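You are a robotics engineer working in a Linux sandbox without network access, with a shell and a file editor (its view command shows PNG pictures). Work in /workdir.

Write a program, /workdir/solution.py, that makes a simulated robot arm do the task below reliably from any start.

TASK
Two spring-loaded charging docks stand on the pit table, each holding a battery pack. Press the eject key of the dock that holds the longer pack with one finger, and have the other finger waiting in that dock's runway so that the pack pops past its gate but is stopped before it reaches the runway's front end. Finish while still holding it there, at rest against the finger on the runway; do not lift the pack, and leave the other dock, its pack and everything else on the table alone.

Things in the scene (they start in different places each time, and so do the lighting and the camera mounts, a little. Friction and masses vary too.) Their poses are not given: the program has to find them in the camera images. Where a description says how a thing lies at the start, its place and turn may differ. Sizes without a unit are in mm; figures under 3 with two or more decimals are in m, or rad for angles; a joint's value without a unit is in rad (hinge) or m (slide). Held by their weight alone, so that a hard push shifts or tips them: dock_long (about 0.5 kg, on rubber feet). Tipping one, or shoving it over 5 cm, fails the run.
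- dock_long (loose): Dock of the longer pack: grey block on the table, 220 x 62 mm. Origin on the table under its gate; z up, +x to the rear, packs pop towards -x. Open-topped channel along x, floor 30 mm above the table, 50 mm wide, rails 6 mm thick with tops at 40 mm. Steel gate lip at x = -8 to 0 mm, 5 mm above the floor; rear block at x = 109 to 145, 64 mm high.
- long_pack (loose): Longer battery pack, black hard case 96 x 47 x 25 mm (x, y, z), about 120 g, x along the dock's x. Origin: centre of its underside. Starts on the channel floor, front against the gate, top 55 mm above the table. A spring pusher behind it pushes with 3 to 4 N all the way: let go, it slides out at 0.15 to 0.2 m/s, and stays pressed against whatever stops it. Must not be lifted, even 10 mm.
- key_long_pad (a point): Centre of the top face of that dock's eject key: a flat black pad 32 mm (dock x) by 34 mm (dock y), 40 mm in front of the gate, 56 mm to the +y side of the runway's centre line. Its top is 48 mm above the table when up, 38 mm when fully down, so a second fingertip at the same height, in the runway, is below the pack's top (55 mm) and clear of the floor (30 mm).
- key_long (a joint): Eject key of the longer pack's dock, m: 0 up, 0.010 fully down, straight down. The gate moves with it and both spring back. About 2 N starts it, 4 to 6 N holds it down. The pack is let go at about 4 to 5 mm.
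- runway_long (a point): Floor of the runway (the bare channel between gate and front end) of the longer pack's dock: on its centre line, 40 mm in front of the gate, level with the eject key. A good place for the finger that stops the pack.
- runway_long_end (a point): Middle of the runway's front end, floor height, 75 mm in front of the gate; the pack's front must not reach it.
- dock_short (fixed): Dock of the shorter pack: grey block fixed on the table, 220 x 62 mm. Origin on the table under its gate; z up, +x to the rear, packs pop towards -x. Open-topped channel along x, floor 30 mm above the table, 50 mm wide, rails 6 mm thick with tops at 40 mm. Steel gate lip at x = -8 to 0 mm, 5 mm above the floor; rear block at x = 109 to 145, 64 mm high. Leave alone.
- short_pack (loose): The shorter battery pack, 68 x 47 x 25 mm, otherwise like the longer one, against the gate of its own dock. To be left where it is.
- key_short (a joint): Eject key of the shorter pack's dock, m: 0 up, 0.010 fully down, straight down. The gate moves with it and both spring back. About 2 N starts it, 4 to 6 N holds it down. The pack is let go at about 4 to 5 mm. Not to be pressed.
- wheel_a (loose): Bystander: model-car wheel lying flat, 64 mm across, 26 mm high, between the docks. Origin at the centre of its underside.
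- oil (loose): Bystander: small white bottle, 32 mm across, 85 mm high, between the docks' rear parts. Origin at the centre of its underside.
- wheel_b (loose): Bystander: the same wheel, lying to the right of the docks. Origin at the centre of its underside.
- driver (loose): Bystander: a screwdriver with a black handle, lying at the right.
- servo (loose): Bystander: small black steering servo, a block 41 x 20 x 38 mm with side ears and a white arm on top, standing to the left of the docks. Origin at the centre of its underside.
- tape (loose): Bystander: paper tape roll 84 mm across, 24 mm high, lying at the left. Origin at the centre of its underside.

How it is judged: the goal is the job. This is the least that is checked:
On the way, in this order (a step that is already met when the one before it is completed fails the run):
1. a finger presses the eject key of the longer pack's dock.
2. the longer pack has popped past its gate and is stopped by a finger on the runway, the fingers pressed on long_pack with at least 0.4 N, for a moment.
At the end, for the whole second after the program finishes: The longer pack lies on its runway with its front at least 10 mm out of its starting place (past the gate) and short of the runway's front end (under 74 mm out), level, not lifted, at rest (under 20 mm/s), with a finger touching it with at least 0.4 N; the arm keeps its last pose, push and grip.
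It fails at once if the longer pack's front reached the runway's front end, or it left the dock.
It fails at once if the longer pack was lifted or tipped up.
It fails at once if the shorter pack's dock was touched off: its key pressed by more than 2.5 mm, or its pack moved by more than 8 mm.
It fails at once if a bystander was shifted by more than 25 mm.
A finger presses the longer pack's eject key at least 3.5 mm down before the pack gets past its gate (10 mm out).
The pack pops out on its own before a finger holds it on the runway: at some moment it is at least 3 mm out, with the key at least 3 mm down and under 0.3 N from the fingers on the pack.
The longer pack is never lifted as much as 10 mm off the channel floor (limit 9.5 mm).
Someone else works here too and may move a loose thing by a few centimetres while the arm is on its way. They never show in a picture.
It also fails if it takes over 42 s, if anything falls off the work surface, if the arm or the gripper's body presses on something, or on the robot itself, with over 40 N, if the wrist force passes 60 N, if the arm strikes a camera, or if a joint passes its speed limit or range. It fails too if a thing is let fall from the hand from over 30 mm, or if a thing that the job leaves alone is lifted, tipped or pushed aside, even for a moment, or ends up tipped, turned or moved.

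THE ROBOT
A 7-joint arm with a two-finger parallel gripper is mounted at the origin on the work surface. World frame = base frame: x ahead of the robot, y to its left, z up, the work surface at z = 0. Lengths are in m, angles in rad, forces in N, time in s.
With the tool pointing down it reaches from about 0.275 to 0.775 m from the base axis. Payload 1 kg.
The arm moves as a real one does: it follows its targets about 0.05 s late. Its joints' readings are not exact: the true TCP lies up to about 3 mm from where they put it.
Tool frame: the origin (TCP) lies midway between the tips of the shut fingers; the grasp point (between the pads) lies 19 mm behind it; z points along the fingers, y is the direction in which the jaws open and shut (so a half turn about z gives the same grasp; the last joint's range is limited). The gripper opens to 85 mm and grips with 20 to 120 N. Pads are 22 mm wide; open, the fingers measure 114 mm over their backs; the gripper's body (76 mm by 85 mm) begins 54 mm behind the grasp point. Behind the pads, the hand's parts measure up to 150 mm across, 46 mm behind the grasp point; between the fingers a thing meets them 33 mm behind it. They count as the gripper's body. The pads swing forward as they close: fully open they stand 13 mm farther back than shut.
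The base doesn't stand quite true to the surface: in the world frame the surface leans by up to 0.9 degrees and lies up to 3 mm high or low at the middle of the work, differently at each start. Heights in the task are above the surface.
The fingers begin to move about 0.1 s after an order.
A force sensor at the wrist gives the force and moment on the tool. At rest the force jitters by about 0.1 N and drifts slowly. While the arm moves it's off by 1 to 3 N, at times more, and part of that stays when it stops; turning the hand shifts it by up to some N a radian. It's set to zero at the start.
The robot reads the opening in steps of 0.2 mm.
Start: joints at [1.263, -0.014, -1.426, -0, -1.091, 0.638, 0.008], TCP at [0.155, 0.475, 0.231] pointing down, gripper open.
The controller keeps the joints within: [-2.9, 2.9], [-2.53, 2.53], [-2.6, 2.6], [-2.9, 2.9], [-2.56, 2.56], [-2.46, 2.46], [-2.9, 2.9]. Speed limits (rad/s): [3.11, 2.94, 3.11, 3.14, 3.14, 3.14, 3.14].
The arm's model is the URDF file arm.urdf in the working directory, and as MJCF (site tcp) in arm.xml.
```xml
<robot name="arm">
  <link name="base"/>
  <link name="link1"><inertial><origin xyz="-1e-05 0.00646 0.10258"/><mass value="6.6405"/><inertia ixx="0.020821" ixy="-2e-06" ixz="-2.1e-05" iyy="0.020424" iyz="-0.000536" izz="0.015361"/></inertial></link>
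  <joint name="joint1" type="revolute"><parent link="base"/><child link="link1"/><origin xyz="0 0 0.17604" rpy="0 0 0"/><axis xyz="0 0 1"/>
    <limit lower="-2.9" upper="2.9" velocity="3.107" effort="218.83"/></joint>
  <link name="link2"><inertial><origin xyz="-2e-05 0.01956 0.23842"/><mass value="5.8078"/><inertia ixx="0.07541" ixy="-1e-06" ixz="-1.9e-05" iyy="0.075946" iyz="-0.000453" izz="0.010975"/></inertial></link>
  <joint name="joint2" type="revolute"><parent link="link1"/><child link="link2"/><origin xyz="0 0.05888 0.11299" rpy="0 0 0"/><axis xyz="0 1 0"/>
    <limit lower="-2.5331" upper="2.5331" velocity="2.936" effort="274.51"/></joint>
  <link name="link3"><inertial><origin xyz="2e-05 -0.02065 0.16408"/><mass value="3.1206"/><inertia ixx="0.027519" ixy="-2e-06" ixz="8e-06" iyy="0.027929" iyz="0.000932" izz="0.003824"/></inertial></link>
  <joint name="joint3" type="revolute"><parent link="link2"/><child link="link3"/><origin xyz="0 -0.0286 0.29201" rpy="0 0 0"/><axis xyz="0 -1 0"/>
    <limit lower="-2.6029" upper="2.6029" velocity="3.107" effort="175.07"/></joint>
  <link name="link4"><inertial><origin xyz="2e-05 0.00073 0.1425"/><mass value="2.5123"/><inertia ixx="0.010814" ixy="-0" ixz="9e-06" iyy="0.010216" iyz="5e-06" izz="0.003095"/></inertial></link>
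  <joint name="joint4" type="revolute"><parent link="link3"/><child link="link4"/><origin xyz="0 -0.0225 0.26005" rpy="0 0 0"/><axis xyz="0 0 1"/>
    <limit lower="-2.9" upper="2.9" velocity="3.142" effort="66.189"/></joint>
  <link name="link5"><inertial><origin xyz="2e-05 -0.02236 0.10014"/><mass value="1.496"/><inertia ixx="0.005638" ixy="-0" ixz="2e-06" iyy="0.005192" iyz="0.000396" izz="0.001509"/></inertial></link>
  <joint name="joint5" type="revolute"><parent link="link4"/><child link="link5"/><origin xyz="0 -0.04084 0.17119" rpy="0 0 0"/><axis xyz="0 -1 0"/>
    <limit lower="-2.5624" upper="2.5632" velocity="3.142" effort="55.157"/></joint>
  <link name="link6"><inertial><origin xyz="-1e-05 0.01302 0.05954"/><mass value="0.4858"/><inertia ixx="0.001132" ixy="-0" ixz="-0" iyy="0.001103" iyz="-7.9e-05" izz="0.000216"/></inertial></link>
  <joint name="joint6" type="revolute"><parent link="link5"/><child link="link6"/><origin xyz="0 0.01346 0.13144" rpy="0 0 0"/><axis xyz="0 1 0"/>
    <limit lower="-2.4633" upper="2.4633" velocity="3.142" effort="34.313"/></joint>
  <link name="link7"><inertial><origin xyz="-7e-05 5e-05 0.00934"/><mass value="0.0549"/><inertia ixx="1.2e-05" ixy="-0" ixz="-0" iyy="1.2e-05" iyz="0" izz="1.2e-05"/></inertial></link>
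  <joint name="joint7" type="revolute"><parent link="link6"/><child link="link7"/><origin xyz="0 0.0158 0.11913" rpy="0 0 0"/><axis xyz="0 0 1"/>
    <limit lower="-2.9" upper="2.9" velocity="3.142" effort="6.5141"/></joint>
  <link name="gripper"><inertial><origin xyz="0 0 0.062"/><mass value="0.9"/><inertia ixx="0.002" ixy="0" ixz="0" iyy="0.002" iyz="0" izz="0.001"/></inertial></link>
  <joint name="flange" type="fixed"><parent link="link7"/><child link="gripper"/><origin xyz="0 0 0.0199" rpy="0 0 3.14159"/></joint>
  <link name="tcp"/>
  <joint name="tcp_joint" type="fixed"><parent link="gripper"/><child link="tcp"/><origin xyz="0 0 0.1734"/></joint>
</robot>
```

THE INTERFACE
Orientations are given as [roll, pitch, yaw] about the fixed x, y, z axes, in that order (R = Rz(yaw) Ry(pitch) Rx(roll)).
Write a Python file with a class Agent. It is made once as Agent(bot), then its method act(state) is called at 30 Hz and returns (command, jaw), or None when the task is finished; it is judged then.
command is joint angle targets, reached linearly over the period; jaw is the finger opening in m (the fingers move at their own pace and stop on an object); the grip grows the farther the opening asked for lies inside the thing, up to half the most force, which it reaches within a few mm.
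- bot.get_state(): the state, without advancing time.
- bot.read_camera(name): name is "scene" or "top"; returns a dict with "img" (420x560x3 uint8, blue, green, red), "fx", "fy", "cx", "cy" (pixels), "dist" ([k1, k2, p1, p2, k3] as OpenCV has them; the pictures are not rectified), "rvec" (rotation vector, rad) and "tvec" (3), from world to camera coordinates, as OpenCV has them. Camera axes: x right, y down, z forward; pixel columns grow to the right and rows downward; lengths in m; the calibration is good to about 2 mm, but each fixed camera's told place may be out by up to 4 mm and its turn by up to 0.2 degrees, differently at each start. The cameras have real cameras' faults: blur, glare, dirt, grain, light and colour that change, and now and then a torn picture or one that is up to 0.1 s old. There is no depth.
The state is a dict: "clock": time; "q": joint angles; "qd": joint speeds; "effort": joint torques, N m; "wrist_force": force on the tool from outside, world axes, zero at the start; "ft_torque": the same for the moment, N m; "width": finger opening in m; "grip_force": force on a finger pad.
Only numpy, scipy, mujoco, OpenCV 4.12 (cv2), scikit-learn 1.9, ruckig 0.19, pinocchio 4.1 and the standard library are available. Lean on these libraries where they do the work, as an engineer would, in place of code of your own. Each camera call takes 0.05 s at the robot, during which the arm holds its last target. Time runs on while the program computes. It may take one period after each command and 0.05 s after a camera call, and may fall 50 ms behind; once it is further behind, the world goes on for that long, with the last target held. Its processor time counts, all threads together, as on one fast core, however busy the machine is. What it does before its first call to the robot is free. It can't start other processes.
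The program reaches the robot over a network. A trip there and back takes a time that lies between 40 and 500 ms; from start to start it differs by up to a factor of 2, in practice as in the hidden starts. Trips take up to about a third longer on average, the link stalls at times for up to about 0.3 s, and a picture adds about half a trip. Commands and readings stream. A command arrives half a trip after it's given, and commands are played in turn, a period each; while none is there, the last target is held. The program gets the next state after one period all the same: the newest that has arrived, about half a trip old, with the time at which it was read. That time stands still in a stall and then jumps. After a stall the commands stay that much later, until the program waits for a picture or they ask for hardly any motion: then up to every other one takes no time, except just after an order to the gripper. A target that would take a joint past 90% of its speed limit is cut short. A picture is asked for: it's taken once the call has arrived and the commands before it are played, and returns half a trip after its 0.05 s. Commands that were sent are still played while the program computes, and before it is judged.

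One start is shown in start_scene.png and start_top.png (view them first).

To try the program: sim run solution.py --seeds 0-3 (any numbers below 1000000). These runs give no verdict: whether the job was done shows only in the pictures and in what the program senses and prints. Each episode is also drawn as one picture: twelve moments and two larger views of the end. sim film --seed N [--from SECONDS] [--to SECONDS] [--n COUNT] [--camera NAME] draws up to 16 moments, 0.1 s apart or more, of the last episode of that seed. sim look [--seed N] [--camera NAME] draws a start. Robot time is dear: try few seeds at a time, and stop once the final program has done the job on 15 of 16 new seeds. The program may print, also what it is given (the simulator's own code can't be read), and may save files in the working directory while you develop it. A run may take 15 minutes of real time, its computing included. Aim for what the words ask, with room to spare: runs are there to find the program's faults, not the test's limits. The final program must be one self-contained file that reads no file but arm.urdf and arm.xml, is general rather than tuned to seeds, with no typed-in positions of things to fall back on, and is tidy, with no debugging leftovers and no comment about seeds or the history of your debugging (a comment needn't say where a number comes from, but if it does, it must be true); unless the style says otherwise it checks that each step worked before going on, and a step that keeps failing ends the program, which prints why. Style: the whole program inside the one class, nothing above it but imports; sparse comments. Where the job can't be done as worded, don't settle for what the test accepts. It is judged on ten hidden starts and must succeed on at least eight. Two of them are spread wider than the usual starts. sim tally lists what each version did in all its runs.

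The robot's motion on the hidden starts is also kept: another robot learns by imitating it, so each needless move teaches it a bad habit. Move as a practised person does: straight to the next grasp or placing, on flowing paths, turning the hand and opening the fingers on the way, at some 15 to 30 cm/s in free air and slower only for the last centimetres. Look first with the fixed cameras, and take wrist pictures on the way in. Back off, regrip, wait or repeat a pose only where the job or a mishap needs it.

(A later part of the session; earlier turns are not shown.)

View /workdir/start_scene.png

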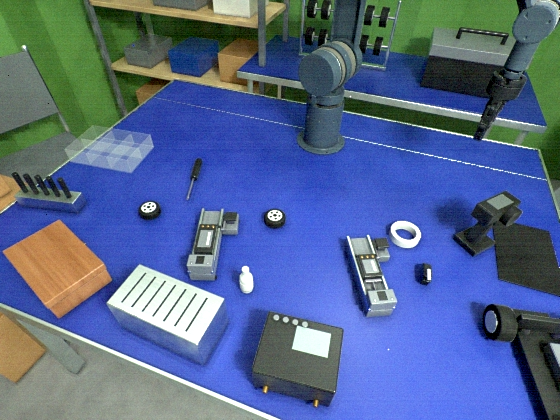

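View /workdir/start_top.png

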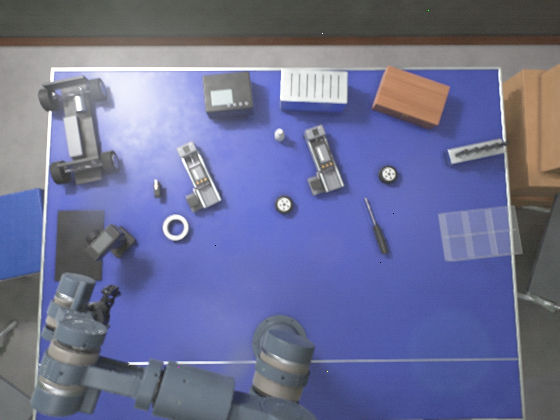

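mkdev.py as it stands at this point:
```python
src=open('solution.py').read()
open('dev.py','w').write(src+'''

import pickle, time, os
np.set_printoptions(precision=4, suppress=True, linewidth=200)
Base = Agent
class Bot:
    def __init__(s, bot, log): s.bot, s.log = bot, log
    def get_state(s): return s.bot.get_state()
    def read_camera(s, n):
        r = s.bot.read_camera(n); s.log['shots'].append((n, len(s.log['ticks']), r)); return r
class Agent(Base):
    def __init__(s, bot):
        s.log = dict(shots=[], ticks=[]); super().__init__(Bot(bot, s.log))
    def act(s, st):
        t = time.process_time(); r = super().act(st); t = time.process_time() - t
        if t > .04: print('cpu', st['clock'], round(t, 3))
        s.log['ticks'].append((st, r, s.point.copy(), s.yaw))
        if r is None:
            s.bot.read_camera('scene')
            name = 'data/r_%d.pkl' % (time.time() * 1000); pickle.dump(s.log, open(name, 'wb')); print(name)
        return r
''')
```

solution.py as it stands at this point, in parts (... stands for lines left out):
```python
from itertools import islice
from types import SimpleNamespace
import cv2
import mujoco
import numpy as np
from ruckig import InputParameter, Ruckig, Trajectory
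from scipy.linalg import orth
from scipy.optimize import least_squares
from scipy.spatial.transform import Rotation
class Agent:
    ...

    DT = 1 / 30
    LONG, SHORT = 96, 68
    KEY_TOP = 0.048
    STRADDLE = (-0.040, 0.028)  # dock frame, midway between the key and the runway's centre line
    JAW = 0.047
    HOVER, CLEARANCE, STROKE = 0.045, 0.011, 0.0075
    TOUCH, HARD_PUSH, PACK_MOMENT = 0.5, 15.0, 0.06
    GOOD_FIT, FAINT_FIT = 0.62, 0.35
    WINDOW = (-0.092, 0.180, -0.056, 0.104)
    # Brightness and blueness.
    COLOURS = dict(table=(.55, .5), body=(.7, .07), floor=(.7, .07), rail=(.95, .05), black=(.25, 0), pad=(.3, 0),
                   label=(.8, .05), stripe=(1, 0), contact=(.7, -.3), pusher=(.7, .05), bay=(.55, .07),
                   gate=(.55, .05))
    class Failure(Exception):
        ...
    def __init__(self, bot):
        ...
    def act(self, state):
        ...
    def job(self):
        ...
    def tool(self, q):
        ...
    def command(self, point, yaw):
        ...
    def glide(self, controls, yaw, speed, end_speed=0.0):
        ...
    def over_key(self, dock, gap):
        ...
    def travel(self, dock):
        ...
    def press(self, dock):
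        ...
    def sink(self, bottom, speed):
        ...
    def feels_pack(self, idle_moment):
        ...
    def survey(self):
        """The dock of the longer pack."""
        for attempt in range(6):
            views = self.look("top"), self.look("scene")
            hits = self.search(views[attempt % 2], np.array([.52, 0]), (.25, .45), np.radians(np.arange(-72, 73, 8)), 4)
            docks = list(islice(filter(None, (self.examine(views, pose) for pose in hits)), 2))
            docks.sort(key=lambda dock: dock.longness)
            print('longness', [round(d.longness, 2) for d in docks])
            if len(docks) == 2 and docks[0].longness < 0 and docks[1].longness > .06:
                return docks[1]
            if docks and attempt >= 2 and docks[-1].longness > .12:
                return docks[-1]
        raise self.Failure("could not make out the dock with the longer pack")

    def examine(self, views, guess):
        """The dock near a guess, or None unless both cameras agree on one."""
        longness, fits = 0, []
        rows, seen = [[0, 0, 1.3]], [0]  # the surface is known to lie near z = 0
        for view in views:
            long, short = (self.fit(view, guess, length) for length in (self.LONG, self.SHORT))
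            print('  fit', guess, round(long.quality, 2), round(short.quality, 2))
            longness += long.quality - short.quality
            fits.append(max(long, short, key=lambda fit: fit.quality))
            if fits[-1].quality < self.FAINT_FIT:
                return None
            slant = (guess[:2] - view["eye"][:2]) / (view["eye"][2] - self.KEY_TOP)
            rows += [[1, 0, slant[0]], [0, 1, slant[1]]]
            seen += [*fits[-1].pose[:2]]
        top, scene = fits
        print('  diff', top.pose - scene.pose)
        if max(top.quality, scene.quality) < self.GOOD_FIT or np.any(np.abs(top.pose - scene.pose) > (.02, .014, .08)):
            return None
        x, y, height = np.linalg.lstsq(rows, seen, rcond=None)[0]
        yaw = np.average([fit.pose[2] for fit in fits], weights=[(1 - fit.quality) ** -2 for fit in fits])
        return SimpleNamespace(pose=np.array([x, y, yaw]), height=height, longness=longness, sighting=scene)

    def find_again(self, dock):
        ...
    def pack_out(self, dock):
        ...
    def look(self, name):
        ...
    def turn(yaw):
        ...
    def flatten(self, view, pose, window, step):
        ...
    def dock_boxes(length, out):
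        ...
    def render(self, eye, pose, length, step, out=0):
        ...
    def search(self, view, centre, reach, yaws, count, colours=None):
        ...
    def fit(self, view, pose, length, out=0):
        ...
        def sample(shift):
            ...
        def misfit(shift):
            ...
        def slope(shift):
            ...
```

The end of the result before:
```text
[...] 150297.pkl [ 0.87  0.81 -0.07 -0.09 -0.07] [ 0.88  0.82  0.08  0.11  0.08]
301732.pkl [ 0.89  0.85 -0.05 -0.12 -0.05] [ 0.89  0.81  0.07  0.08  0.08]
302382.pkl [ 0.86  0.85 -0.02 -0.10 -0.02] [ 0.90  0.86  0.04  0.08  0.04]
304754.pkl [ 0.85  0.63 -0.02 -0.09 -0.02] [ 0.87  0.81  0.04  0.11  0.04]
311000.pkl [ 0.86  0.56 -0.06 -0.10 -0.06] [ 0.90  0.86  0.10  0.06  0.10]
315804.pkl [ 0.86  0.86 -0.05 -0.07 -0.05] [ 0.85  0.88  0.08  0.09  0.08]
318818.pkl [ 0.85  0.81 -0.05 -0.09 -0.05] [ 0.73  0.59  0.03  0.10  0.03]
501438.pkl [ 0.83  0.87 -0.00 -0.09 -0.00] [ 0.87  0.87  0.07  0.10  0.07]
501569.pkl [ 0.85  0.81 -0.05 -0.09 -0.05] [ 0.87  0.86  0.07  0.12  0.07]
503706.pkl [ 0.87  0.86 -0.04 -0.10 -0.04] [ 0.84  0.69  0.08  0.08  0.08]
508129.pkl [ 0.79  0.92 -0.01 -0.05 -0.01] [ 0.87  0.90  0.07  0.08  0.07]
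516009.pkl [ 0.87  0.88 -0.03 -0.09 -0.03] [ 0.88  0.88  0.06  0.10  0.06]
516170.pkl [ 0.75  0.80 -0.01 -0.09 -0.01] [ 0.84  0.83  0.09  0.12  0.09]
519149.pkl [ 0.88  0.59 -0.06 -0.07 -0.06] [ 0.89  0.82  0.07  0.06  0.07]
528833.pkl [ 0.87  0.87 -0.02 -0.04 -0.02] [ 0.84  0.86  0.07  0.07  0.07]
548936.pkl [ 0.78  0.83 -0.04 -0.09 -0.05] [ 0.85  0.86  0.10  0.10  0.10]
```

```bash
cd /workdir; python3 - <<'E'
import re
s=open('solution.py').read()
s=re.sub(r"^ *print\('.*\n","",s,flags=re.M)
s=s.replace('''            if len(docks) == 2 and docks[0].longness < 0 and docks[1].longness > .06:
                return docks[1]
            if docks and attempt >= 2 and docks[-1].longness > .12:
                return docks[-1]
''','''            if len(docks) == 2 and docks[1].longness > max(.03, docks[0].longness + .08):
                return docks[1]
            if len(docks) == 1 and attempt >= 2 and docks[0].longness > .08:
                return docks[0]
''')
s=s.replace("0.5, 15.0, 0.06","0.5, 20.0, 0.06")
s=s.replace('"""The dock near a guess, or None unless both cameras agree on one."""','"""The dock near a guess, if both cameras agree on one; longness is how much better a long pack fits."""')
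open('solution.py','w').write(s)
E
cat solution.py; python3 mkdev.py; cp dev.py fault.py; cat >> fault.py <<'E'
    tries = 0
    def press(s, dock):
        s.tries += 1
        s.STRADDLE = (-.095, .028) if s.tries == 1 else Base.STRADDLE
        s.STROKE = .0075
        return (yield from super().press(dock))
E
sim run fault.py --seeds 29
```

```text
from itertools import islice
from types import SimpleNamespace

import cv2
import mujoco
import numpy as np
from ruckig import InputParameter, Ruckig, Trajectory
from scipy.linalg import orth
from scipy.optimize import least_squares
from scipy.spatial.transform import Rotation


class Agent:
    """Finds the longer pack's dock, straddles its rail, and presses the key with the other finger in the runway."""

    DT = 1 / 30
    LONG, SHORT = 96, 68
    KEY_TOP = 0.048
    STRADDLE = (-0.040, 0.028)  # dock frame, midway between the key and the runway's centre line
    JAW = 0.047
    HOVER, CLEARANCE, STROKE = 0.045, 0.011, 0.0075
    TOUCH, HARD_PUSH, PACK_MOMENT = 0.5, 20.0, 0.06
    GOOD_FIT, FAINT_FIT = 0.62, 0.35
    WINDOW = (-0.092, 0.180, -0.056, 0.104)
    # Brightness and blueness.
    COLOURS = dict(table=(.55, .5), body=(.7, .07), floor=(.7, .07), rail=(.95, .05), black=(.25, 0), pad=(.3, 0),
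                   label=(.8, .05), stripe=(1, 0), contact=(.7, -.3), pusher=(.7, .05), bay=(.55, .07),
                   gate=(.55, .05))

    class Failure(Exception):
        pass

    def __init__(self, bot):
        cv2.setNumThreads(1)
        self.bot = bot
        self.model = mujoco.MjModel.from_xml_path("arm.xml")
        self.data = mujoco.MjData(self.model)
        self.state = bot.get_state()
        self.q = np.array(self.state["q"])
        self.point, axes = self.tool(self.q)
        self.yaw = np.arctan2(-axes[0, 1], axes[1, 1])
        self.lag = 0.3
        self.script = self.job()

    def act(self, state):
        self.state = state
        try:
            return next(self.script)
        except StopIteration:
            return None
        except self.Failure as why:
            print("Giving up:", why)
            return None

    def job(self):
        dock = self.survey()
        yield from self.travel(dock)
        for _ in range(3):
            self.find_again(dock)
            felt = yield from self.press(dock)
            out = self.pack_out(dock)
            if felt and out:
                print(f"The pack rests against the finger, about {out} mm out.")
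                return
            if felt or out:
                raise self.Failure(f"pack felt: {felt}, seen {out} mm out; holding still, as it may be loose")
            print("The pack stayed in; rising to try again.")
            yield from self.glide([self.point + (0, 0, self.HOVER)], self.yaw, .15)
        raise self.Failure("the pack would not come out")

    # Motion

    def tool(self, q):
        self.data.qpos[:] = q
        mujoco.mj_kinematics(self.model, self.data)
        site = self.data.site("tcp")
        return site.xpos.copy(), site.xmat.reshape(3, 3).copy()

    def command(self, point, yaw):
        """Joint targets for the tool pointing down, its jaws along the y axis of a frame with that yaw."""
        wanted = Rotation.from_euler("yz", (np.pi, yaw)).as_matrix()
        jacobian = np.zeros((6, 7))
        ease = np.array([1, 1, 1, .05, 1, 1, 1])
        q = self.q
        for _ in range(3):
            at, axes = self.tool(q)
            mujoco.mj_comPos(self.model, self.data)
            mujoco.mj_jacSite(self.model, self.data, jacobian[:3], jacobian[3:], self.data.site("tcp").id)
            error = np.r_[point - at, Rotation.from_matrix(wanted @ axes.T).as_rotvec()]
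            q = q + ease * np.linalg.lstsq(jacobian * ease, error, rcond=None)[0]
        if np.abs(q - self.q).max() > 2.5 * self.DT or np.any(np.abs(q) > self.model.jnt_range[:, 1] - .02):
            raise self.Failure("the dock is out of the arm's reach")
        self.q, self.point, self.yaw = q, np.array(point), yaw
        return q.copy(), self.JAW

    def glide(self, controls, yaw, speed, end_speed=0.0):
        """Follow a Bezier curve from the present target, turning on the way, and time the link's lag."""
        curve = np.array([self.point, *controls])[:, None]
        t = np.linspace(0, 1, 400)[:, None]
        while len(curve) > 1:
            curve = curve[:-1] * (1 - t) + curve[1:] * t
        curve = curve[0]
        along = np.r_[0, np.cumsum(np.linalg.norm(np.diff(curve, axis=0), axis=1))]
        plan, profile = InputParameter(1), Trajectory(1)
        plan.current_position, plan.target_position, plan.target_velocity = [0], [along[-1]], [end_speed]
        plan.max_velocity, plan.max_acceleration, plan.max_jerk = [speed], [.7], [4]
        Ruckig(1).calculate(plan, profile)
        first_yaw, sent, lags = self.yaw, [], []
        for time in np.linspace(0, profile.duration, int(profile.duration / self.DT) + 2)[1:]:
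            gone = profile.at_time(time)[0][0]
            share = gone / along[-1]
            sent.append([np.interp(gone, along, c) for c in curve.T])
            yield self.command(sent[-1], first_yaw + (yaw - first_yaw) * share ** 2 * (3 - 2 * share))
            behind = np.linalg.norm(sent - self.tool(self.state["q"])[0], axis=1)[::-1].argmin()
            lags.append((behind + 1) * self.DT)
        return np.median(lags[len(lags) // 2:])

    def over_key(self, dock, gap):
        """TCP position and yaw that put one fingertip a gap above the key and the other over the runway."""
        *origin, yaw = dock.pose
        point = np.r_[origin + self.turn(yaw) @ self.STRADDLE, dock.height + self.KEY_TOP + gap]
        unwound = self.yaw + self.q[6] + np.arctan2(point[1], point[0]) - np.arctan2(self.point[1], self.point[0])
        return point, yaw + np.pi * np.round((unwound - yaw) / np.pi)

    def travel(self, dock):
        goal, yaw = self.over_key(dock, self.HOVER)
        middle = (self.point + goal) / 2
        middle[:2] *= max(1, .46 / np.linalg.norm(middle[:2]))  # swing clear of the base
        middle[2] = self.point[2]
        self.lag = yield from self.glide([middle, goal + (0, 0, .09), goal], yaw, .28)

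    def press(self, dock):
        """Feel for the key and push it most of the way down; tells whether the pack is felt on the other finger."""
        start, yaw = self.over_key(dock, self.CLEARANCE)
        speed = min(.025, .0055 / self.lag)
        above = np.r_[start[:2], (self.point[2] + start[2]) / 2 + .005]
        yield from self.glide([above, above, start], yaw, .15, speed)

        # Readings come late, so the target never leads the last height felt free by more than one stroke.
        free, idle_moment = start[2], self.state["ft_torque"][2]
        while self.state["grip_force"] < self.TOUCH and self.state["wrist_force"][2] < self.HARD_PUSH / 2:
            free = min(free, self.tool(self.state["q"])[0][2])
            idle_moment += .3 * (self.state["ft_torque"][2] - idle_moment)
            if free < start[2] - 2 * self.CLEARANCE:
                return False
            yield self.sink(free - self.STROKE, speed)

        # A stall of the link can hide where the touch began; the deeper steps make up for that.
        touched = min(free, self.tool(self.state["q"])[0][2])
        for bottom in np.arange(free - self.STROKE, touched - self.STROKE - .002, -.0015):
            held, arrived = 0, None
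            for _ in range(round(4 / self.DT)):
                if self.state["wrist_force"][2] > self.HARD_PUSH:
                    yield self.command(np.r_[start[:2], self.tool(self.state["q"])[0][2] + .0005], yaw)
                    return self.feels_pack(idle_moment)
                yield self.sink(bottom, max(speed, .015))
                if arrived is None and self.tool(self.state["q"])[0][2] < bottom + .001:
                    arrived = self.state["clock"]
                held = held + 1 if self.feels_pack(idle_moment) else 0
                if arrived is not None and held >= 6:
                    return True
                if arrived is not None and not held and self.state["clock"] > arrived + .5:
                    break
        return self.feels_pack(idle_moment)

    def sink(self, bottom, speed):
        return self.command(self.point - (0, 0, np.clip(self.point[2] - bottom, 0, speed * self.DT)), self.yaw)

    def feels_pack(self, idle_moment):
        """The pack's push on the runway finger twists the hand clockwise, seen from above."""
        return idle_moment - self.state["ft_torque"][2] > self.PACK_MOMENT

    # Finding the dock. A pose is (x, y, yaw); a camera's own fit takes the surface to lie at z = 0.

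    def survey(self):
        """The dock of the longer pack."""
        for attempt in range(6):
            views = self.look("top"), self.look("scene")
            hits = self.search(views[attempt % 2], np.array([.52, 0]), (.25, .45), np.radians(np.arange(-72, 73, 8)), 4)
            docks = list(islice(filter(None, (self.examine(views, pose) for pose in hits)), 2))
            docks.sort(key=lambda dock: dock.longness)
            if len(docks) == 2 and docks[1].longness > max(.03, docks[0].longness + .08):
                return docks[1]
            if len(docks) == 1 and attempt >= 2 and docks[0].longness > .08:
                return docks[0]
        raise self.Failure("could not make out the dock with the longer pack")

    def examine(self, views, guess):
        """The dock near a guess, if both cameras agree on one; longness is how much better a long pack fits."""
        longness, fits = 0, []
        rows, seen = [[0, 0, 1.3]], [0]  # the surface is known to lie near z = 0
        for view in views:
            long, short = (self.fit(view, guess, length) for length in (self.LONG, self.SHORT))
            longness += long.quality - short.quality
            fits.append(max(long, short, key=lambda fit: fit.quality))
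            if fits[-1].quality < self.FAINT_FIT:
                return None
            slant = (guess[:2] - view["eye"][:2]) / (view["eye"][2] - self.KEY_TOP)
            rows += [[1, 0, slant[0]], [0, 1, slant[1]]]
            seen += [*fits[-1].pose[:2]]
        top, scene = fits
        if max(top.quality, scene.quality) < self.GOOD_FIT or np.any(np.abs(top.pose - scene.pose) > (.02, .014, .08)):
            return None
        x, y, height = np.linalg.lstsq(rows, seen, rcond=None)[0]
        yaw = np.average([fit.pose[2] for fit in fits], weights=[(1 - fit.quality) ** -2 for fit in fits])
        return SimpleNamespace(pose=np.array([x, y, yaw]), height=height, longness=longness, sighting=scene)

    def find_again(self, dock):
        """Follow the dock if it was moved. The arm now hides it from above, and two pictures must agree on a move."""
        first = last = dock.sighting
        for _ in range(8):
            view = self.look("scene")
            found = self.fit(view, last.pose, self.LONG)
            if found.quality < .9 * first.quality:
                yaws = first.pose[2] + np.radians(np.arange(-24, 25, 8))
                for colours in (None, first.colours):  # glare changes the dock's looks
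                    guess, = self.search(view, first.pose[:2], (.07, .07), yaws, 1, colours)
                    found = max(found, self.fit(view, guess, self.LONG), key=lambda fit: fit.quality)
            if found.quality > max(self.FAINT_FIT, .6 * first.quality):
                if np.all(np.abs(found.pose - last.pose) < (.004, .004, .04)):
                    dock.pose, dock.sighting = dock.pose + found.pose - first.pose, found
                    return
                last = found
        raise self.Failure("lost sight of the dock")

    def pack_out(self, dock):
        """Roughly how many mm the pack has come out."""
        view = self.look("scene")
        return max((0, 20, 30, 40), key=lambda out: self.fit(view, dock.sighting.pose, self.LONG, out).quality)

    def look(self, name):
        shot = self.bot.read_camera(name)
        blue, green, red = cv2.split(shot["img"].astype(np.float32) / 255)
        bright = (red + green) / 2
        rot = cv2.Rodrigues(np.asarray(shot["rvec"], float))[0]
        lens = np.array([[shot["fx"], 0, shot["cx"]], [0, shot["fy"], shot["cy"]], [0, 0, 1]])
        return dict(shot, img=cv2.merge([bright, blue - bright]), lens=lens, rot=rot, eye=-rot.T @ shot["tvec"])

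    @staticmethod
    def turn(yaw):
        c, s = np.cos(yaw), np.sin(yaw)
        return np.array([[c, -s], [s, c]])

    def flatten(self, view, pose, window, step):
        """The picture as it falls on the key's plane; columns run along the pose's x, rows along its y."""
        x0, x1, y0, y1 = window
        grid = np.eye(3)
        grid[:2, :2] = self.turn(pose[2]) * step
        grid[:2, 2] = pose[:2] + self.turn(pose[2]) @ (x0, y0)
        rot = view["rot"]
        to_camera = np.c_[rot[:, :2], rot[:, 2] * self.KEY_TOP + view["tvec"]] @ grid
        size = round((x1 - x0) / step), round((y1 - y0) / step)
        u, v = cv2.initUndistortRectifyMap(view["lens"], view["dist"], np.linalg.inv(to_camera), np.eye(3),
                                           size, cv2.CV_32FC1)
        return cv2.remap(view["img"], u, v, cv2.INTER_LINEAR, borderMode=cv2.BORDER_REPLICATE)

    @staticmethod
    def dock_boxes(length, out):
        """x, y and z ranges in mm, in painting order, with the pack some way out of its place."""
        front, back = -out, length - out
        return [(-69, -11, 31, 80, 0, 23, "body"), (-75, 145, -31, 31, 0, 30, "body"),
                (-75, 0, -25, 25, 30, 30, "floor"), (0, 109, -25, 25, 30, 30, "bay"),
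                (-8, 0, -25, 25, 35, 35, "gate"), (-56, -24, 39, 73, 40, 48, "pad"),
                (-75, 109, -31, -25, 30, 40, "rail"), (-75, 109, 25, 31, 30, 40, "rail"),
                (front, back, -23.5, 23.5, 35, 55, "black"),
                (back + 2, back + 7, -20, 20, 32, 48, "pusher"), (back + 7, 109, -3, 3, 43, 43, "pusher"),
                (front + .2 * length, back - .19 * length, -17, 17, 55, 55, "label"),
                (front + .23 * length, back - .22 * length, 4, 13, 55, 55, "stripe"),
                *[(front + 3, front + 11, y - 4, y + 4, 55, 55, "contact") for y in (-14, 0, 14)],
                (109, 145, -31, 31, 30, 64, "body"), (116, 138, -9, 9, 64, 64, "black")]

    def render(self, eye, pose, length, step, out=0):
        """The kinds of face in view, as (stuff, axis), and how much of each flattened pixel each covers."""
        fine = 3
        x0, x1, y0, y1 = self.WINDOW
        size = round((x1 - x0) / step), round((y1 - y0) / step)
        eye = np.r_[self.turn(-pose[2]) @ (eye[:2] - pose[:2]), eye[2]]
        canvas = np.zeros((size[1] * fine, size[0] * fine), np.uint8)
        kinds = [("table", 2)]
        quads = [np.roll([[0, 0, 0, 0], [0, 0, 1, 1], [0, 1, 1, 0]], axis, 0).T for axis in range(3)]
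        for *box, stuff in self.dock_boxes(length, out):
            box = np.reshape(box, (3, 2)) / 1000
            for axis in range(3):
                if box[axis, 0] < eye[axis] < box[axis, 1] or (axis < 2 and box[2, 0] == box[2, 1]):
                    continue
                corners = box[[0, 1, 2], quads[axis]]
                corners[:, axis] = np.clip(eye[axis], *box[axis])
                flat = eye[:2] + (corners[:, :2] - eye[:2]) * (eye[2] - self.KEY_TOP) / (eye[2] - corners[:, 2:])
                pixels = ((flat - (x0, y0)) / step + .5) * fine - .5
                kind = stuff, axis if stuff == "body" or axis == 2 else 0
                if kind not in kinds:
                    kinds.append(kind)
                cv2.fillConvexPoly(canvas, np.int32(pixels * 16), kinds.index(kind), shift=4)
        cover = [cv2.resize(np.float32(canvas == i), size, interpolation=cv2.INTER_AREA) for i in range(len(kinds))]
        return kinds, np.dstack([cv2.GaussianBlur(c, (0, 0), .003 / step) for c in cover])

    def search(self, view, centre, reach, yaws, count, colours=None):
        """The poses of the best few template matches within an x and y reach of a point."""
        step = .004
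        hits = []
        for yaw in yaws:
            pose = np.r_[centre, yaw]
            span = np.round(np.abs(self.turn(yaw)) @ reach / step) * step
            kinds, cover = self.render(view["eye"], pose, self.LONG, step)
            paint = [(colours or {}).get((stuff, axis), np.multiply(self.COLOURS[stuff], 1 if axis == 2 else .7))
                     for stuff, axis in kinds]
            flat = self.flatten(view, pose, self.WINDOW + np.outer(span, (-1, 1)).ravel(), step)
            flat, template = (img - cv2.blur(img, (17, 17)) for img in (flat, cover @ np.float32(paint)))
            match = cv2.matchTemplate(flat, template, cv2.TM_CCOEFF_NORMED)
            for _ in range(count):
                _, score, _, peak = cv2.minMaxLoc(match)
                cv2.circle(match, peak, 15, -1, -1)
                hits.append((score, np.r_[centre + self.turn(yaw) @ (np.multiply(peak, step) - span), yaw]))
        best = []
        for _, pose in sorted(hits, key=lambda hit: -hit[0]):
            if all(np.linalg.norm(pose[:2] - other[:2]) > .09 for other in best):
                best.append(pose)
        return best[:count]

    def fit(self, view, pose, length, out=0):
        """Refine a pose with the faces' colours left free; its quality is the share of the picture explained."""
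        step = .002
        kinds, cover = self.render(view["eye"], pose, length, step, out)
        near = cv2.dilate(np.uint8(cover[..., 0] < .5), np.ones((9, 9), np.uint8)) > 0
        near[::2] = near[:, ::2] = False
        y, x = (np.argwhere(near) / near.shape - .5).T
        slopes, cover = np.c_[x, y, x * x, x * y], cover[near]
        light, whole = orth(np.c_[np.ones_like(x), slopes]), orth(np.c_[cover, slopes], 1e-3)
        unit = np.array([.001, .001, .01])

        def sample(shift):
            return cv2.GaussianBlur(self.flatten(view, pose + shift * unit, self.WINDOW, step), (0, 0), 1.2)[near]

        def misfit(shift):
            seen = sample(shift)
            contrast = np.linalg.norm(seen - light @ (light.T @ seen))
            return (seen - whole @ (whole.T @ seen)).ravel() / contrast if contrast > .1 else np.ones(seen.size)

        def slope(shift):
            return np.stack([misfit(shift + d) - misfit(shift - d) for d in np.eye(3) / 2], 1)

        best = least_squares(misfit, np.zeros(3), slope, method="lm", ftol=1e-3, max_nfev=25)
        colours = np.linalg.lstsq(cover, sample(best.x), rcond=.01)[0]
        return SimpleNamespace(pose=pose + best.x * unit, quality=1 - 2 * best.cost, colours=dict(zip(kinds, colours)))
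seed 29: ran (9.67 s, 0.26 s of it while the program computed)
  peaks (forces smoothed over 0.04 s; joint_speed as a share of its limit): {'wrist_N': 7.12, 'joint_speed': 0.21}
  printed:
    cpu 0.0 0.927
    The pack stayed in; rising to try again.
    cpu 4.8917 0.114
    cpu 5.8083 0.044
    The pack rests against the finger, about 30 mm out.
    cpu 7.9583 0.136
    data/r_1799216663914.pkl
seed 29 drawn, picture: /workdir/pics/film_23_29.png
1 run
```

```bash
cd /workdir; python3 - <<'E'
s=open('solution.py').read()
s=s.replace('''        plan.max_velocity, plan.max_acceleration, plan.max_jerk = [speed], [.7], [4]
''','''        speed = min(speed, 1.3 * along[-1] / max(abs(yaw - self.yaw), .01))  # leave the wrist time to turn
        plan.max_velocity, plan.max_acceleration, plan.max_jerk = [max(speed, end_speed)], [.7], [4]
''')
s=s.replace('''    # Brightness and blueness.
    COLOURS = dict(table=(.55, .5), body=(.7, .07), floor=(.7, .07), rail=(.95, .05), black=(.25, 0), pad=(.3, 0),
                   label=(.8, .05), stripe=(1, 0), contact=(.7, -.3), pusher=(.7, .05), bay=(.55, .07),
                   gate=(.55, .05))''','''    # Usual brightness and blueness.
    COLOURS = dict(table=(.55, .5), body=(.7, .07), floor=(.7, .07), bay=(.55, .07), gate=(.55, .05), rail=(.95, .05),
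                   black=(.25, 0), pad=(.3, 0), label=(.8, .05), stripe=(1, 0), contact=(.7, -.3), pusher=(.7, .05))''')
open('solution.py','w').write(s)
E
cat > toy.py <<'E'
import numpy as np,itertools,pickle,glob
from types import SimpleNamespace as N
from solution import Agent
s0=pickle.load(open(sorted(glob.glob('data/g_*'))[0],'rb'))['state'];rng=np.random.default_rng(0);R=[]
for x,y,w in itertools.product((.38,.5,.66),(-.38,0,.38),(-1,-.5,0,.5,1)):
    class B:
        def get_state(s):return s0
    a=Agent(B());d=N(pose=np.array([x,y,w]),height=0);lag=rng.choice([3,10,22]);key=.048+rng.uniform(-.007,.007)
    def job():
        yield from a.travel(d);a.ok=yield from a.press(d)
    a.script=job();a.ok=None;Q=[s0['q']];H=[s0];pop=None;stall=0;st=s0;deep=0
    while True:
        r=a.act(st)
        if r is None:break
        Q.append(r[0]);dep=key-a.tool(r[0])[0][2];deep=max(deep,dep);n=len(Q)
        if dep>.005 and pop is None:pop=n
        H.append(dict(q=r[0],clock=n/30,grip_force=1.2*(dep>0),wrist_force=np.r_[0,0,3*(dep>0)],ft_torque=np.r_[0,0,-.1*(pop is not None and n>pop+6)]))
        if stall==0 and rng.random()<.04:stall=9
        if stall:stall-=1
        else:st=H[max(0,len(H)-lag)]
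    R.append((a.ok is True,deep*1e3,len(Q)/30,np.abs(np.diff(Q,axis=0)).max()*30,abs(Q[-1][6])))
    if not a.ok:print(x,y,w)
R=np.array(R);print(R.min(0).round(2),R.max(0).round(2))
E
OMP_NUM_THREADS=1 python3 toy.py
```

```text
[1.   5.13 3.17 0.54 0.02] [1.   7.5  8.6  1.67 1.57]
```

```bash
cd /workdir; sim run solution.py --seeds 100-107 | tee f1.log | grep -v printed
```

```text
seed 100: ran (6.18 s, 0.55 s of it while the program computed)
  peaks (forces smoothed over 0.04 s; joint_speed as a share of its limit): {'wrist_N': 6.03, 'joint_speed': 0.38}
    The pack rests against the finger, about 30 mm out.
seed 101: ran (7.44 s, 0.43 s of it while the program computed)
  peaks (forces smoothed over 0.04 s; joint_speed as a share of its limit): {'wrist_N': 8.13, 'joint_speed': 0.22}
    The pack rests against the finger, about 30 mm out.
seed 102: ran (6.22 s, 0.41 s of it while the program computed)
  peaks (forces smoothed over 0.04 s; joint_speed as a share of its limit): {'wrist_N': 6.46, 'joint_speed': 0.27}
    The pack rests against the finger, about 30 mm out.
seed 103: ran (8.26 s, 0.8 s of it while the program computed)
  peaks (forces smoothed over 0.04 s; joint_speed as a share of its limit): {'wrist_N': 7.7, 'joint_speed': 0.22}
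    The pack rests against the finger, about 30 mm out.
seed 104: ran (6.59 s, 0.65 s of it while the program computed)
  peaks (forces smoothed over 0.04 s; joint_speed as a share of its limit): {'wrist_N': 5.73, 'joint_speed': 0.22}
    The pack rests against the finger, about 30 mm out.
seed 105: ran (6.56 s, 0.62 s of it while the program computed)
  peaks (forces smoothed over 0.04 s; joint_speed as a share of its limit): {'wrist_N': 7.39, 'joint_speed': 0.2}
    The pack rests against the finger, about 30 mm out.
seed 106: ran (8.35 s, 0.51 s of it while the program computed)
  peaks (forces smoothed over 0.04 s; joint_speed as a share of its limit): {'wrist_N': 7.1, 'joint_speed': 0.24}
    The pack rests against the finger, about 30 mm out.
seed 107: ran (6.39 s, 0.55 s of it while the program computed)
  peaks (forces smoothed over 0.04 s; joint_speed as a share of its limit): {'wrist_N': 6.98, 'joint_speed': 0.19}
    The pack rests against the finger, about 30 mm out.
seed 100 drawn, picture: /workdir/pics/film_31_100.png
seed 101 drawn, picture: /workdir/pics/film_31_101.png
seed 102 drawn, picture: /workdir/pics/film_31_102.png
seed 103 drawn, picture: /workdir/pics/film_31_103.png
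seed 104 drawn, picture: /workdir/pics/film_31_104.png
seed 105 drawn, picture: /workdir/pics/film_31_105.png
seed 106 drawn, picture: /workdir/pics/film_31_106.png
seed 107 drawn, picture: /workdir/pics/film_31_107.png
8 run
```

```bash
cd /workdir; sim run solution.py --seeds 108-115 | tee f2.log | grep -v -e printed -e drawn; python3 - <<'E'
import cv2,glob,numpy as np
F=[sorted(glob.glob(f'pics/film_*_{s}.png'))[-1] for s in range(100,116)]
I=[cv2.imread(f) for f in F]
E=[cv2.resize(i[675+150:675+350,600+130:600+450],None,fx=1.5,fy=1.5,interpolation=cv2.INTER_CUBIC) for i in I]
cv2.imwrite('pics/m.png',np.vstack([np.hstack(E[k:k+4]) for k in range(0,16,4)]))
g=lambda a:cv2.cvtColor(a,cv2.COLOR_BGR2GRAY)[60:190,50:270]
E=[cv2.resize(np.dstack([g(i[:225,:300])]*2+[g(i[450:675,900:])]),None,fx=2.1,fy=2.1,interpolation=cv2.INTER_CUBIC) for i in I]
cv2.imwrite('pics/m2.png',np.vstack([np.hstack(E[k:k+4]) for k in range(0,16,4)]))
E
```

View /workdir/pics/m.png

View /workdir/pics/m2.png

```text
seed 108: ran (6.14 s, 0.53 s of it while the program computed)
  peaks (forces smoothed over 0.04 s; joint_speed as a share of its limit): {'wrist_N': 5.21, 'joint_speed': 0.21}
    The pack rests against the finger, about 30 mm out.
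seed 109: ran (8.17 s, 0.98 s of it while the program computed)
  peaks (forces smoothed over 0.04 s; joint_speed as a share of its limit): {'wrist_N': 7.08, 'joint_speed': 0.21}
    The pack rests against the finger, about 20 mm out.
seed 110: ran (7.14 s, 0.64 s of it while the program computed)
  peaks (forces smoothed over 0.04 s; joint_speed as a share of its limit): {'wrist_N': 9.4, 'joint_speed': 0.21}
    The pack rests against the finger, about 30 mm out.
seed 111: ran (6.71 s, 0.53 s of it while the program computed)
  peaks (forces smoothed over 0.04 s; joint_speed as a share of its limit): {'wrist_N': 7.2, 'joint_speed': 0.2}
    The pack rests against the finger, about 30 mm out.
seed 112: ran (6.28 s, 0.53 s of it while the program computed)
  peaks (forces smoothed over 0.04 s; joint_speed as a share of its limit): {'wrist_N': 8.42, 'joint_speed': 0.31}
    The pack rests against the finger, about 20 mm out.
seed 113: ran (7.03 s, 0.53 s of it while the program computed)
  peaks (forces smoothed over 0.04 s; joint_speed as a share of its limit): {'wrist_N': 6.19, 'joint_speed': 0.19}
    The pack rests against the finger, about 30 mm out.
seed 114: ran (7.45 s, 0.53 s of it while the program computed)
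  peaks (forces smoothed over 0.04 s; joint_speed as a share of its limit): {'wrist_N': 5.42, 'joint_speed': 0.22}
    The pack rests against the finger, about 30 mm out.
seed 115: ran (7.29 s, 0.54 s of it while the program computed)
  peaks (forces smoothed over 0.04 s; joint_speed as a share of its limit): {'wrist_N': 7.28, 'joint_speed': 0.22}
    The pack rests against the finger, about 30 mm out.
8 run
```

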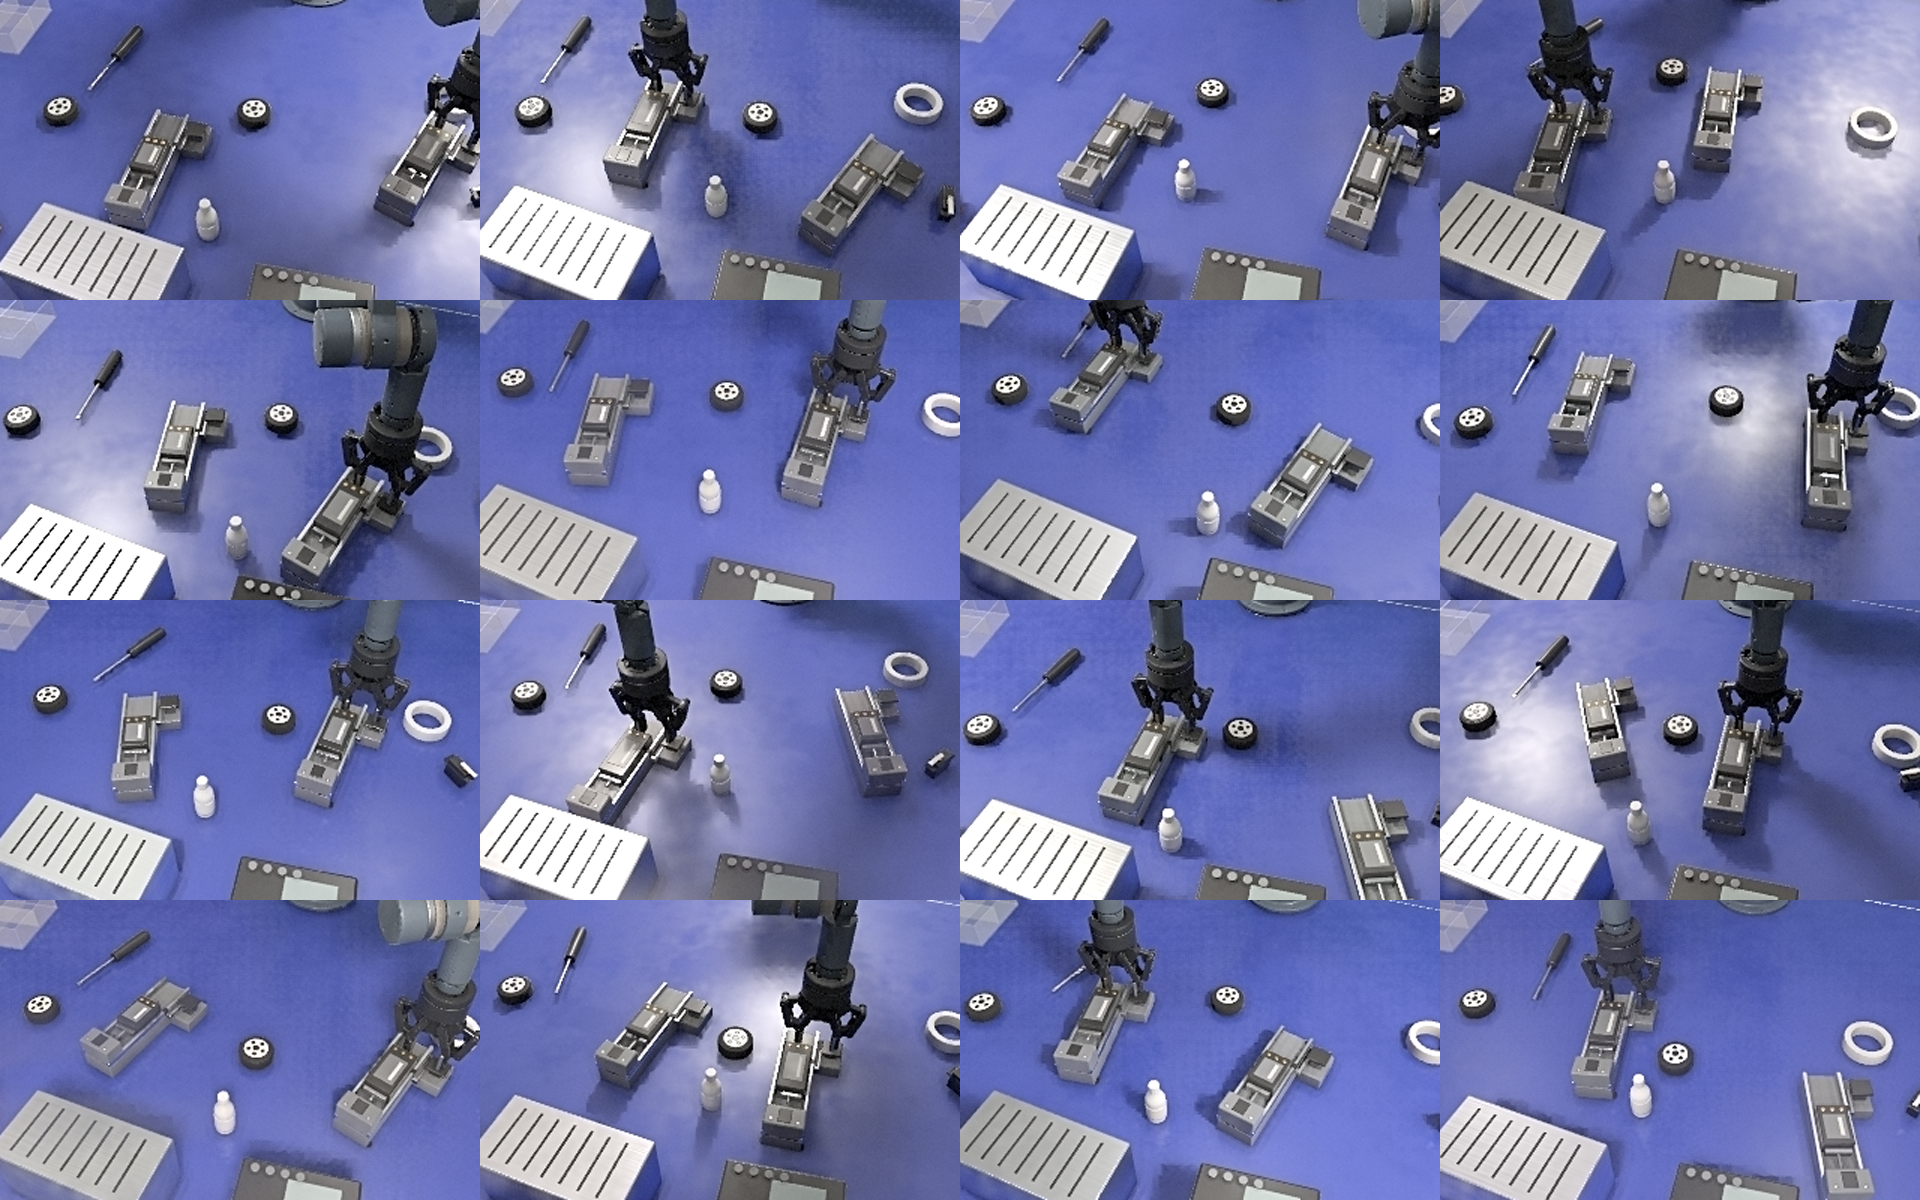

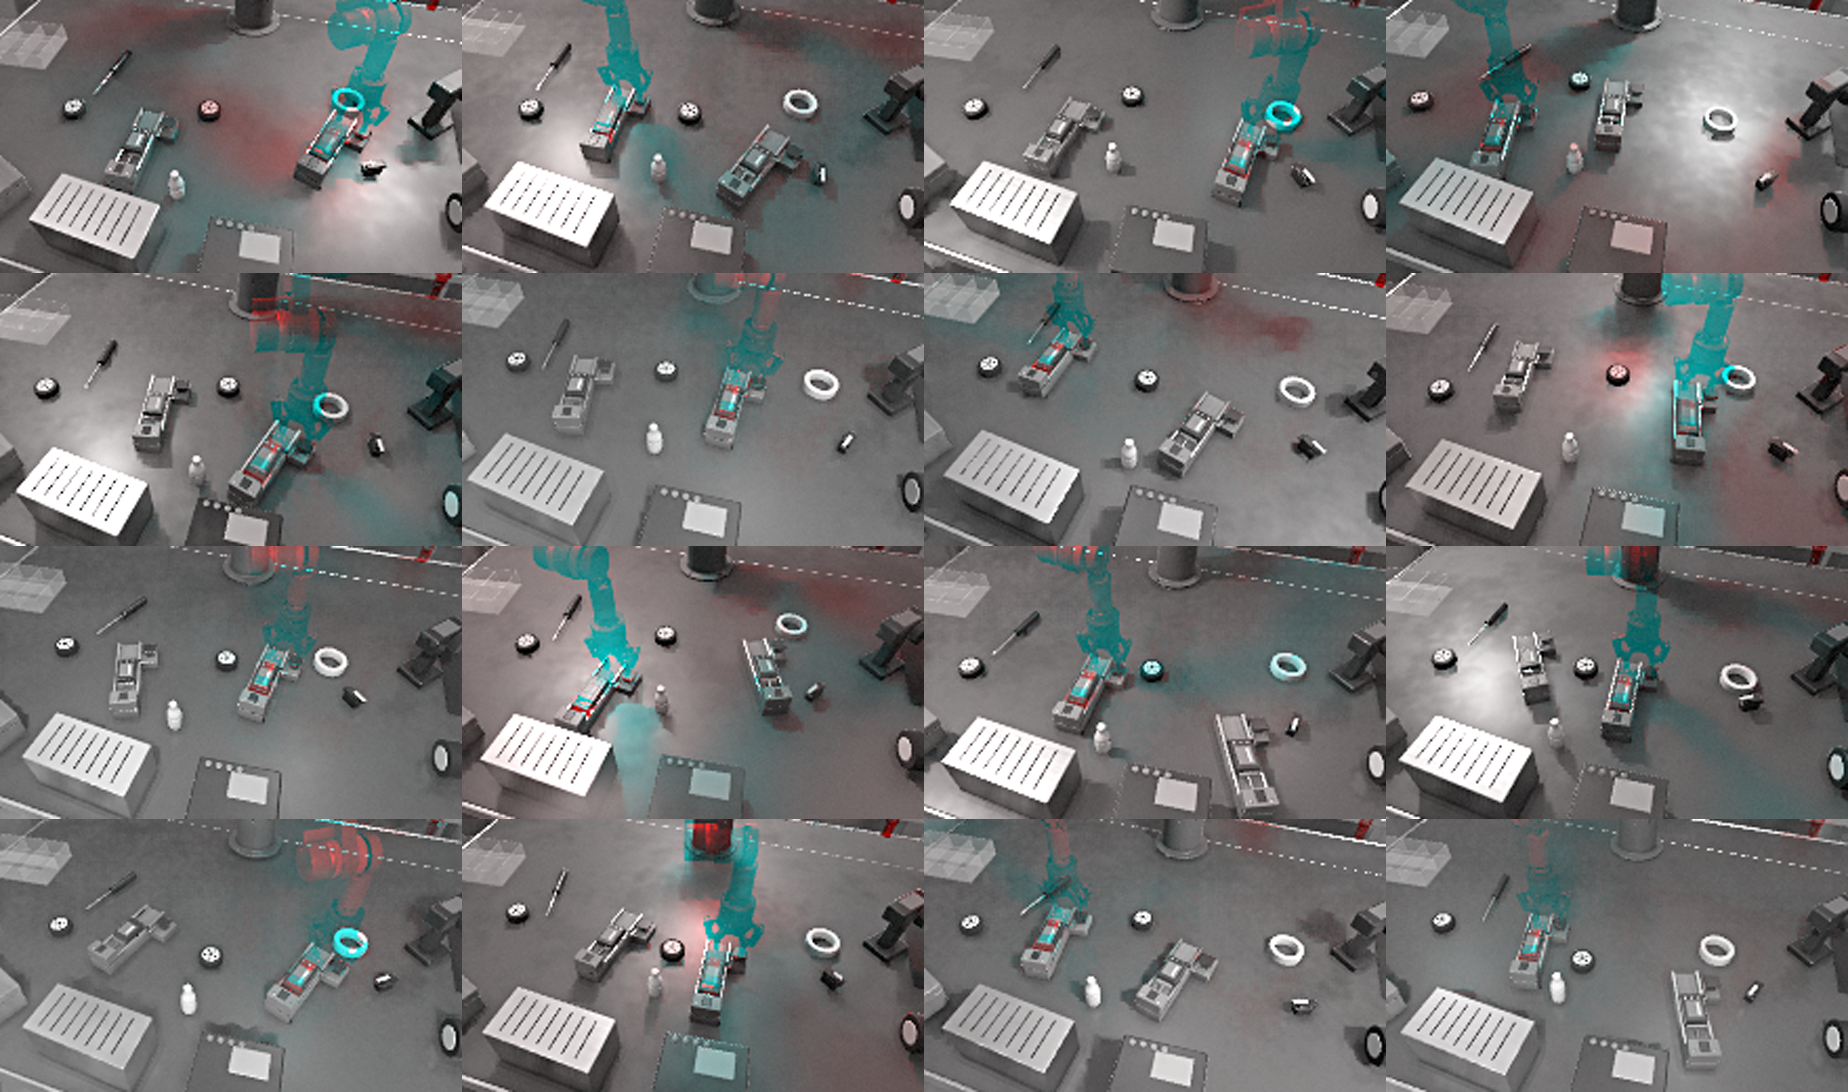

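```bash
cd /workdir; sim tally; grep -n "print(" solution.py; mkdir -p scratch; mv grab.py rect.py vis.py t[1-5].py ed.py off.py pl.py toy.py mkdev.py dev.py fault.py *.log data old scratch/; ls
```

```text
version 1, grab.py: 4 runs, on seeds 0-3; peak wrist force 0 N, highest fall 0 mm, largest shift of a thing to be left alone 0 mm
version 2, dev.py: 3 runs, on seeds 0-2; peak wrist force 9 N, highest fall 0 mm, largest shift of a thing to be left alone 0 mm
version 3, dev.py: 6 runs, on seeds 8-13; peak wrist force 8 N, highest fall 0 mm, largest shift of a thing to be left alone 0 mm
version 4, dev.py: 8 runs, on seeds 20-27; peak wrist force 8 N, highest fall 0 mm, largest shift of a thing to be left alone 0 mm
version 5, fault.py: 1 runs, on seeds 28; peak wrist force 7 N, highest fall 0 mm, largest shift of a thing to be left alone 0 mm
version 6, fault.py: 1 runs, on seeds 29; peak wrist force 7 N, highest fall 0 mm, largest shift of a thing to be left alone 0 mm
version 7, solution.py as it stands: 16 runs, on seeds 100-115; peak wrist force 9 N, highest fall 0 mm, largest shift of a thing to be left alone 0 mm
51:            print("Giving up:", why)
62:                print(f"The pack rests against the finger, about {out} mm out.")
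66:            print("The pack stayed in; rising to try again.")
arm.urdf
arm.xml
pics
scratch
solution.py
start_scene.png
start_top.png
```

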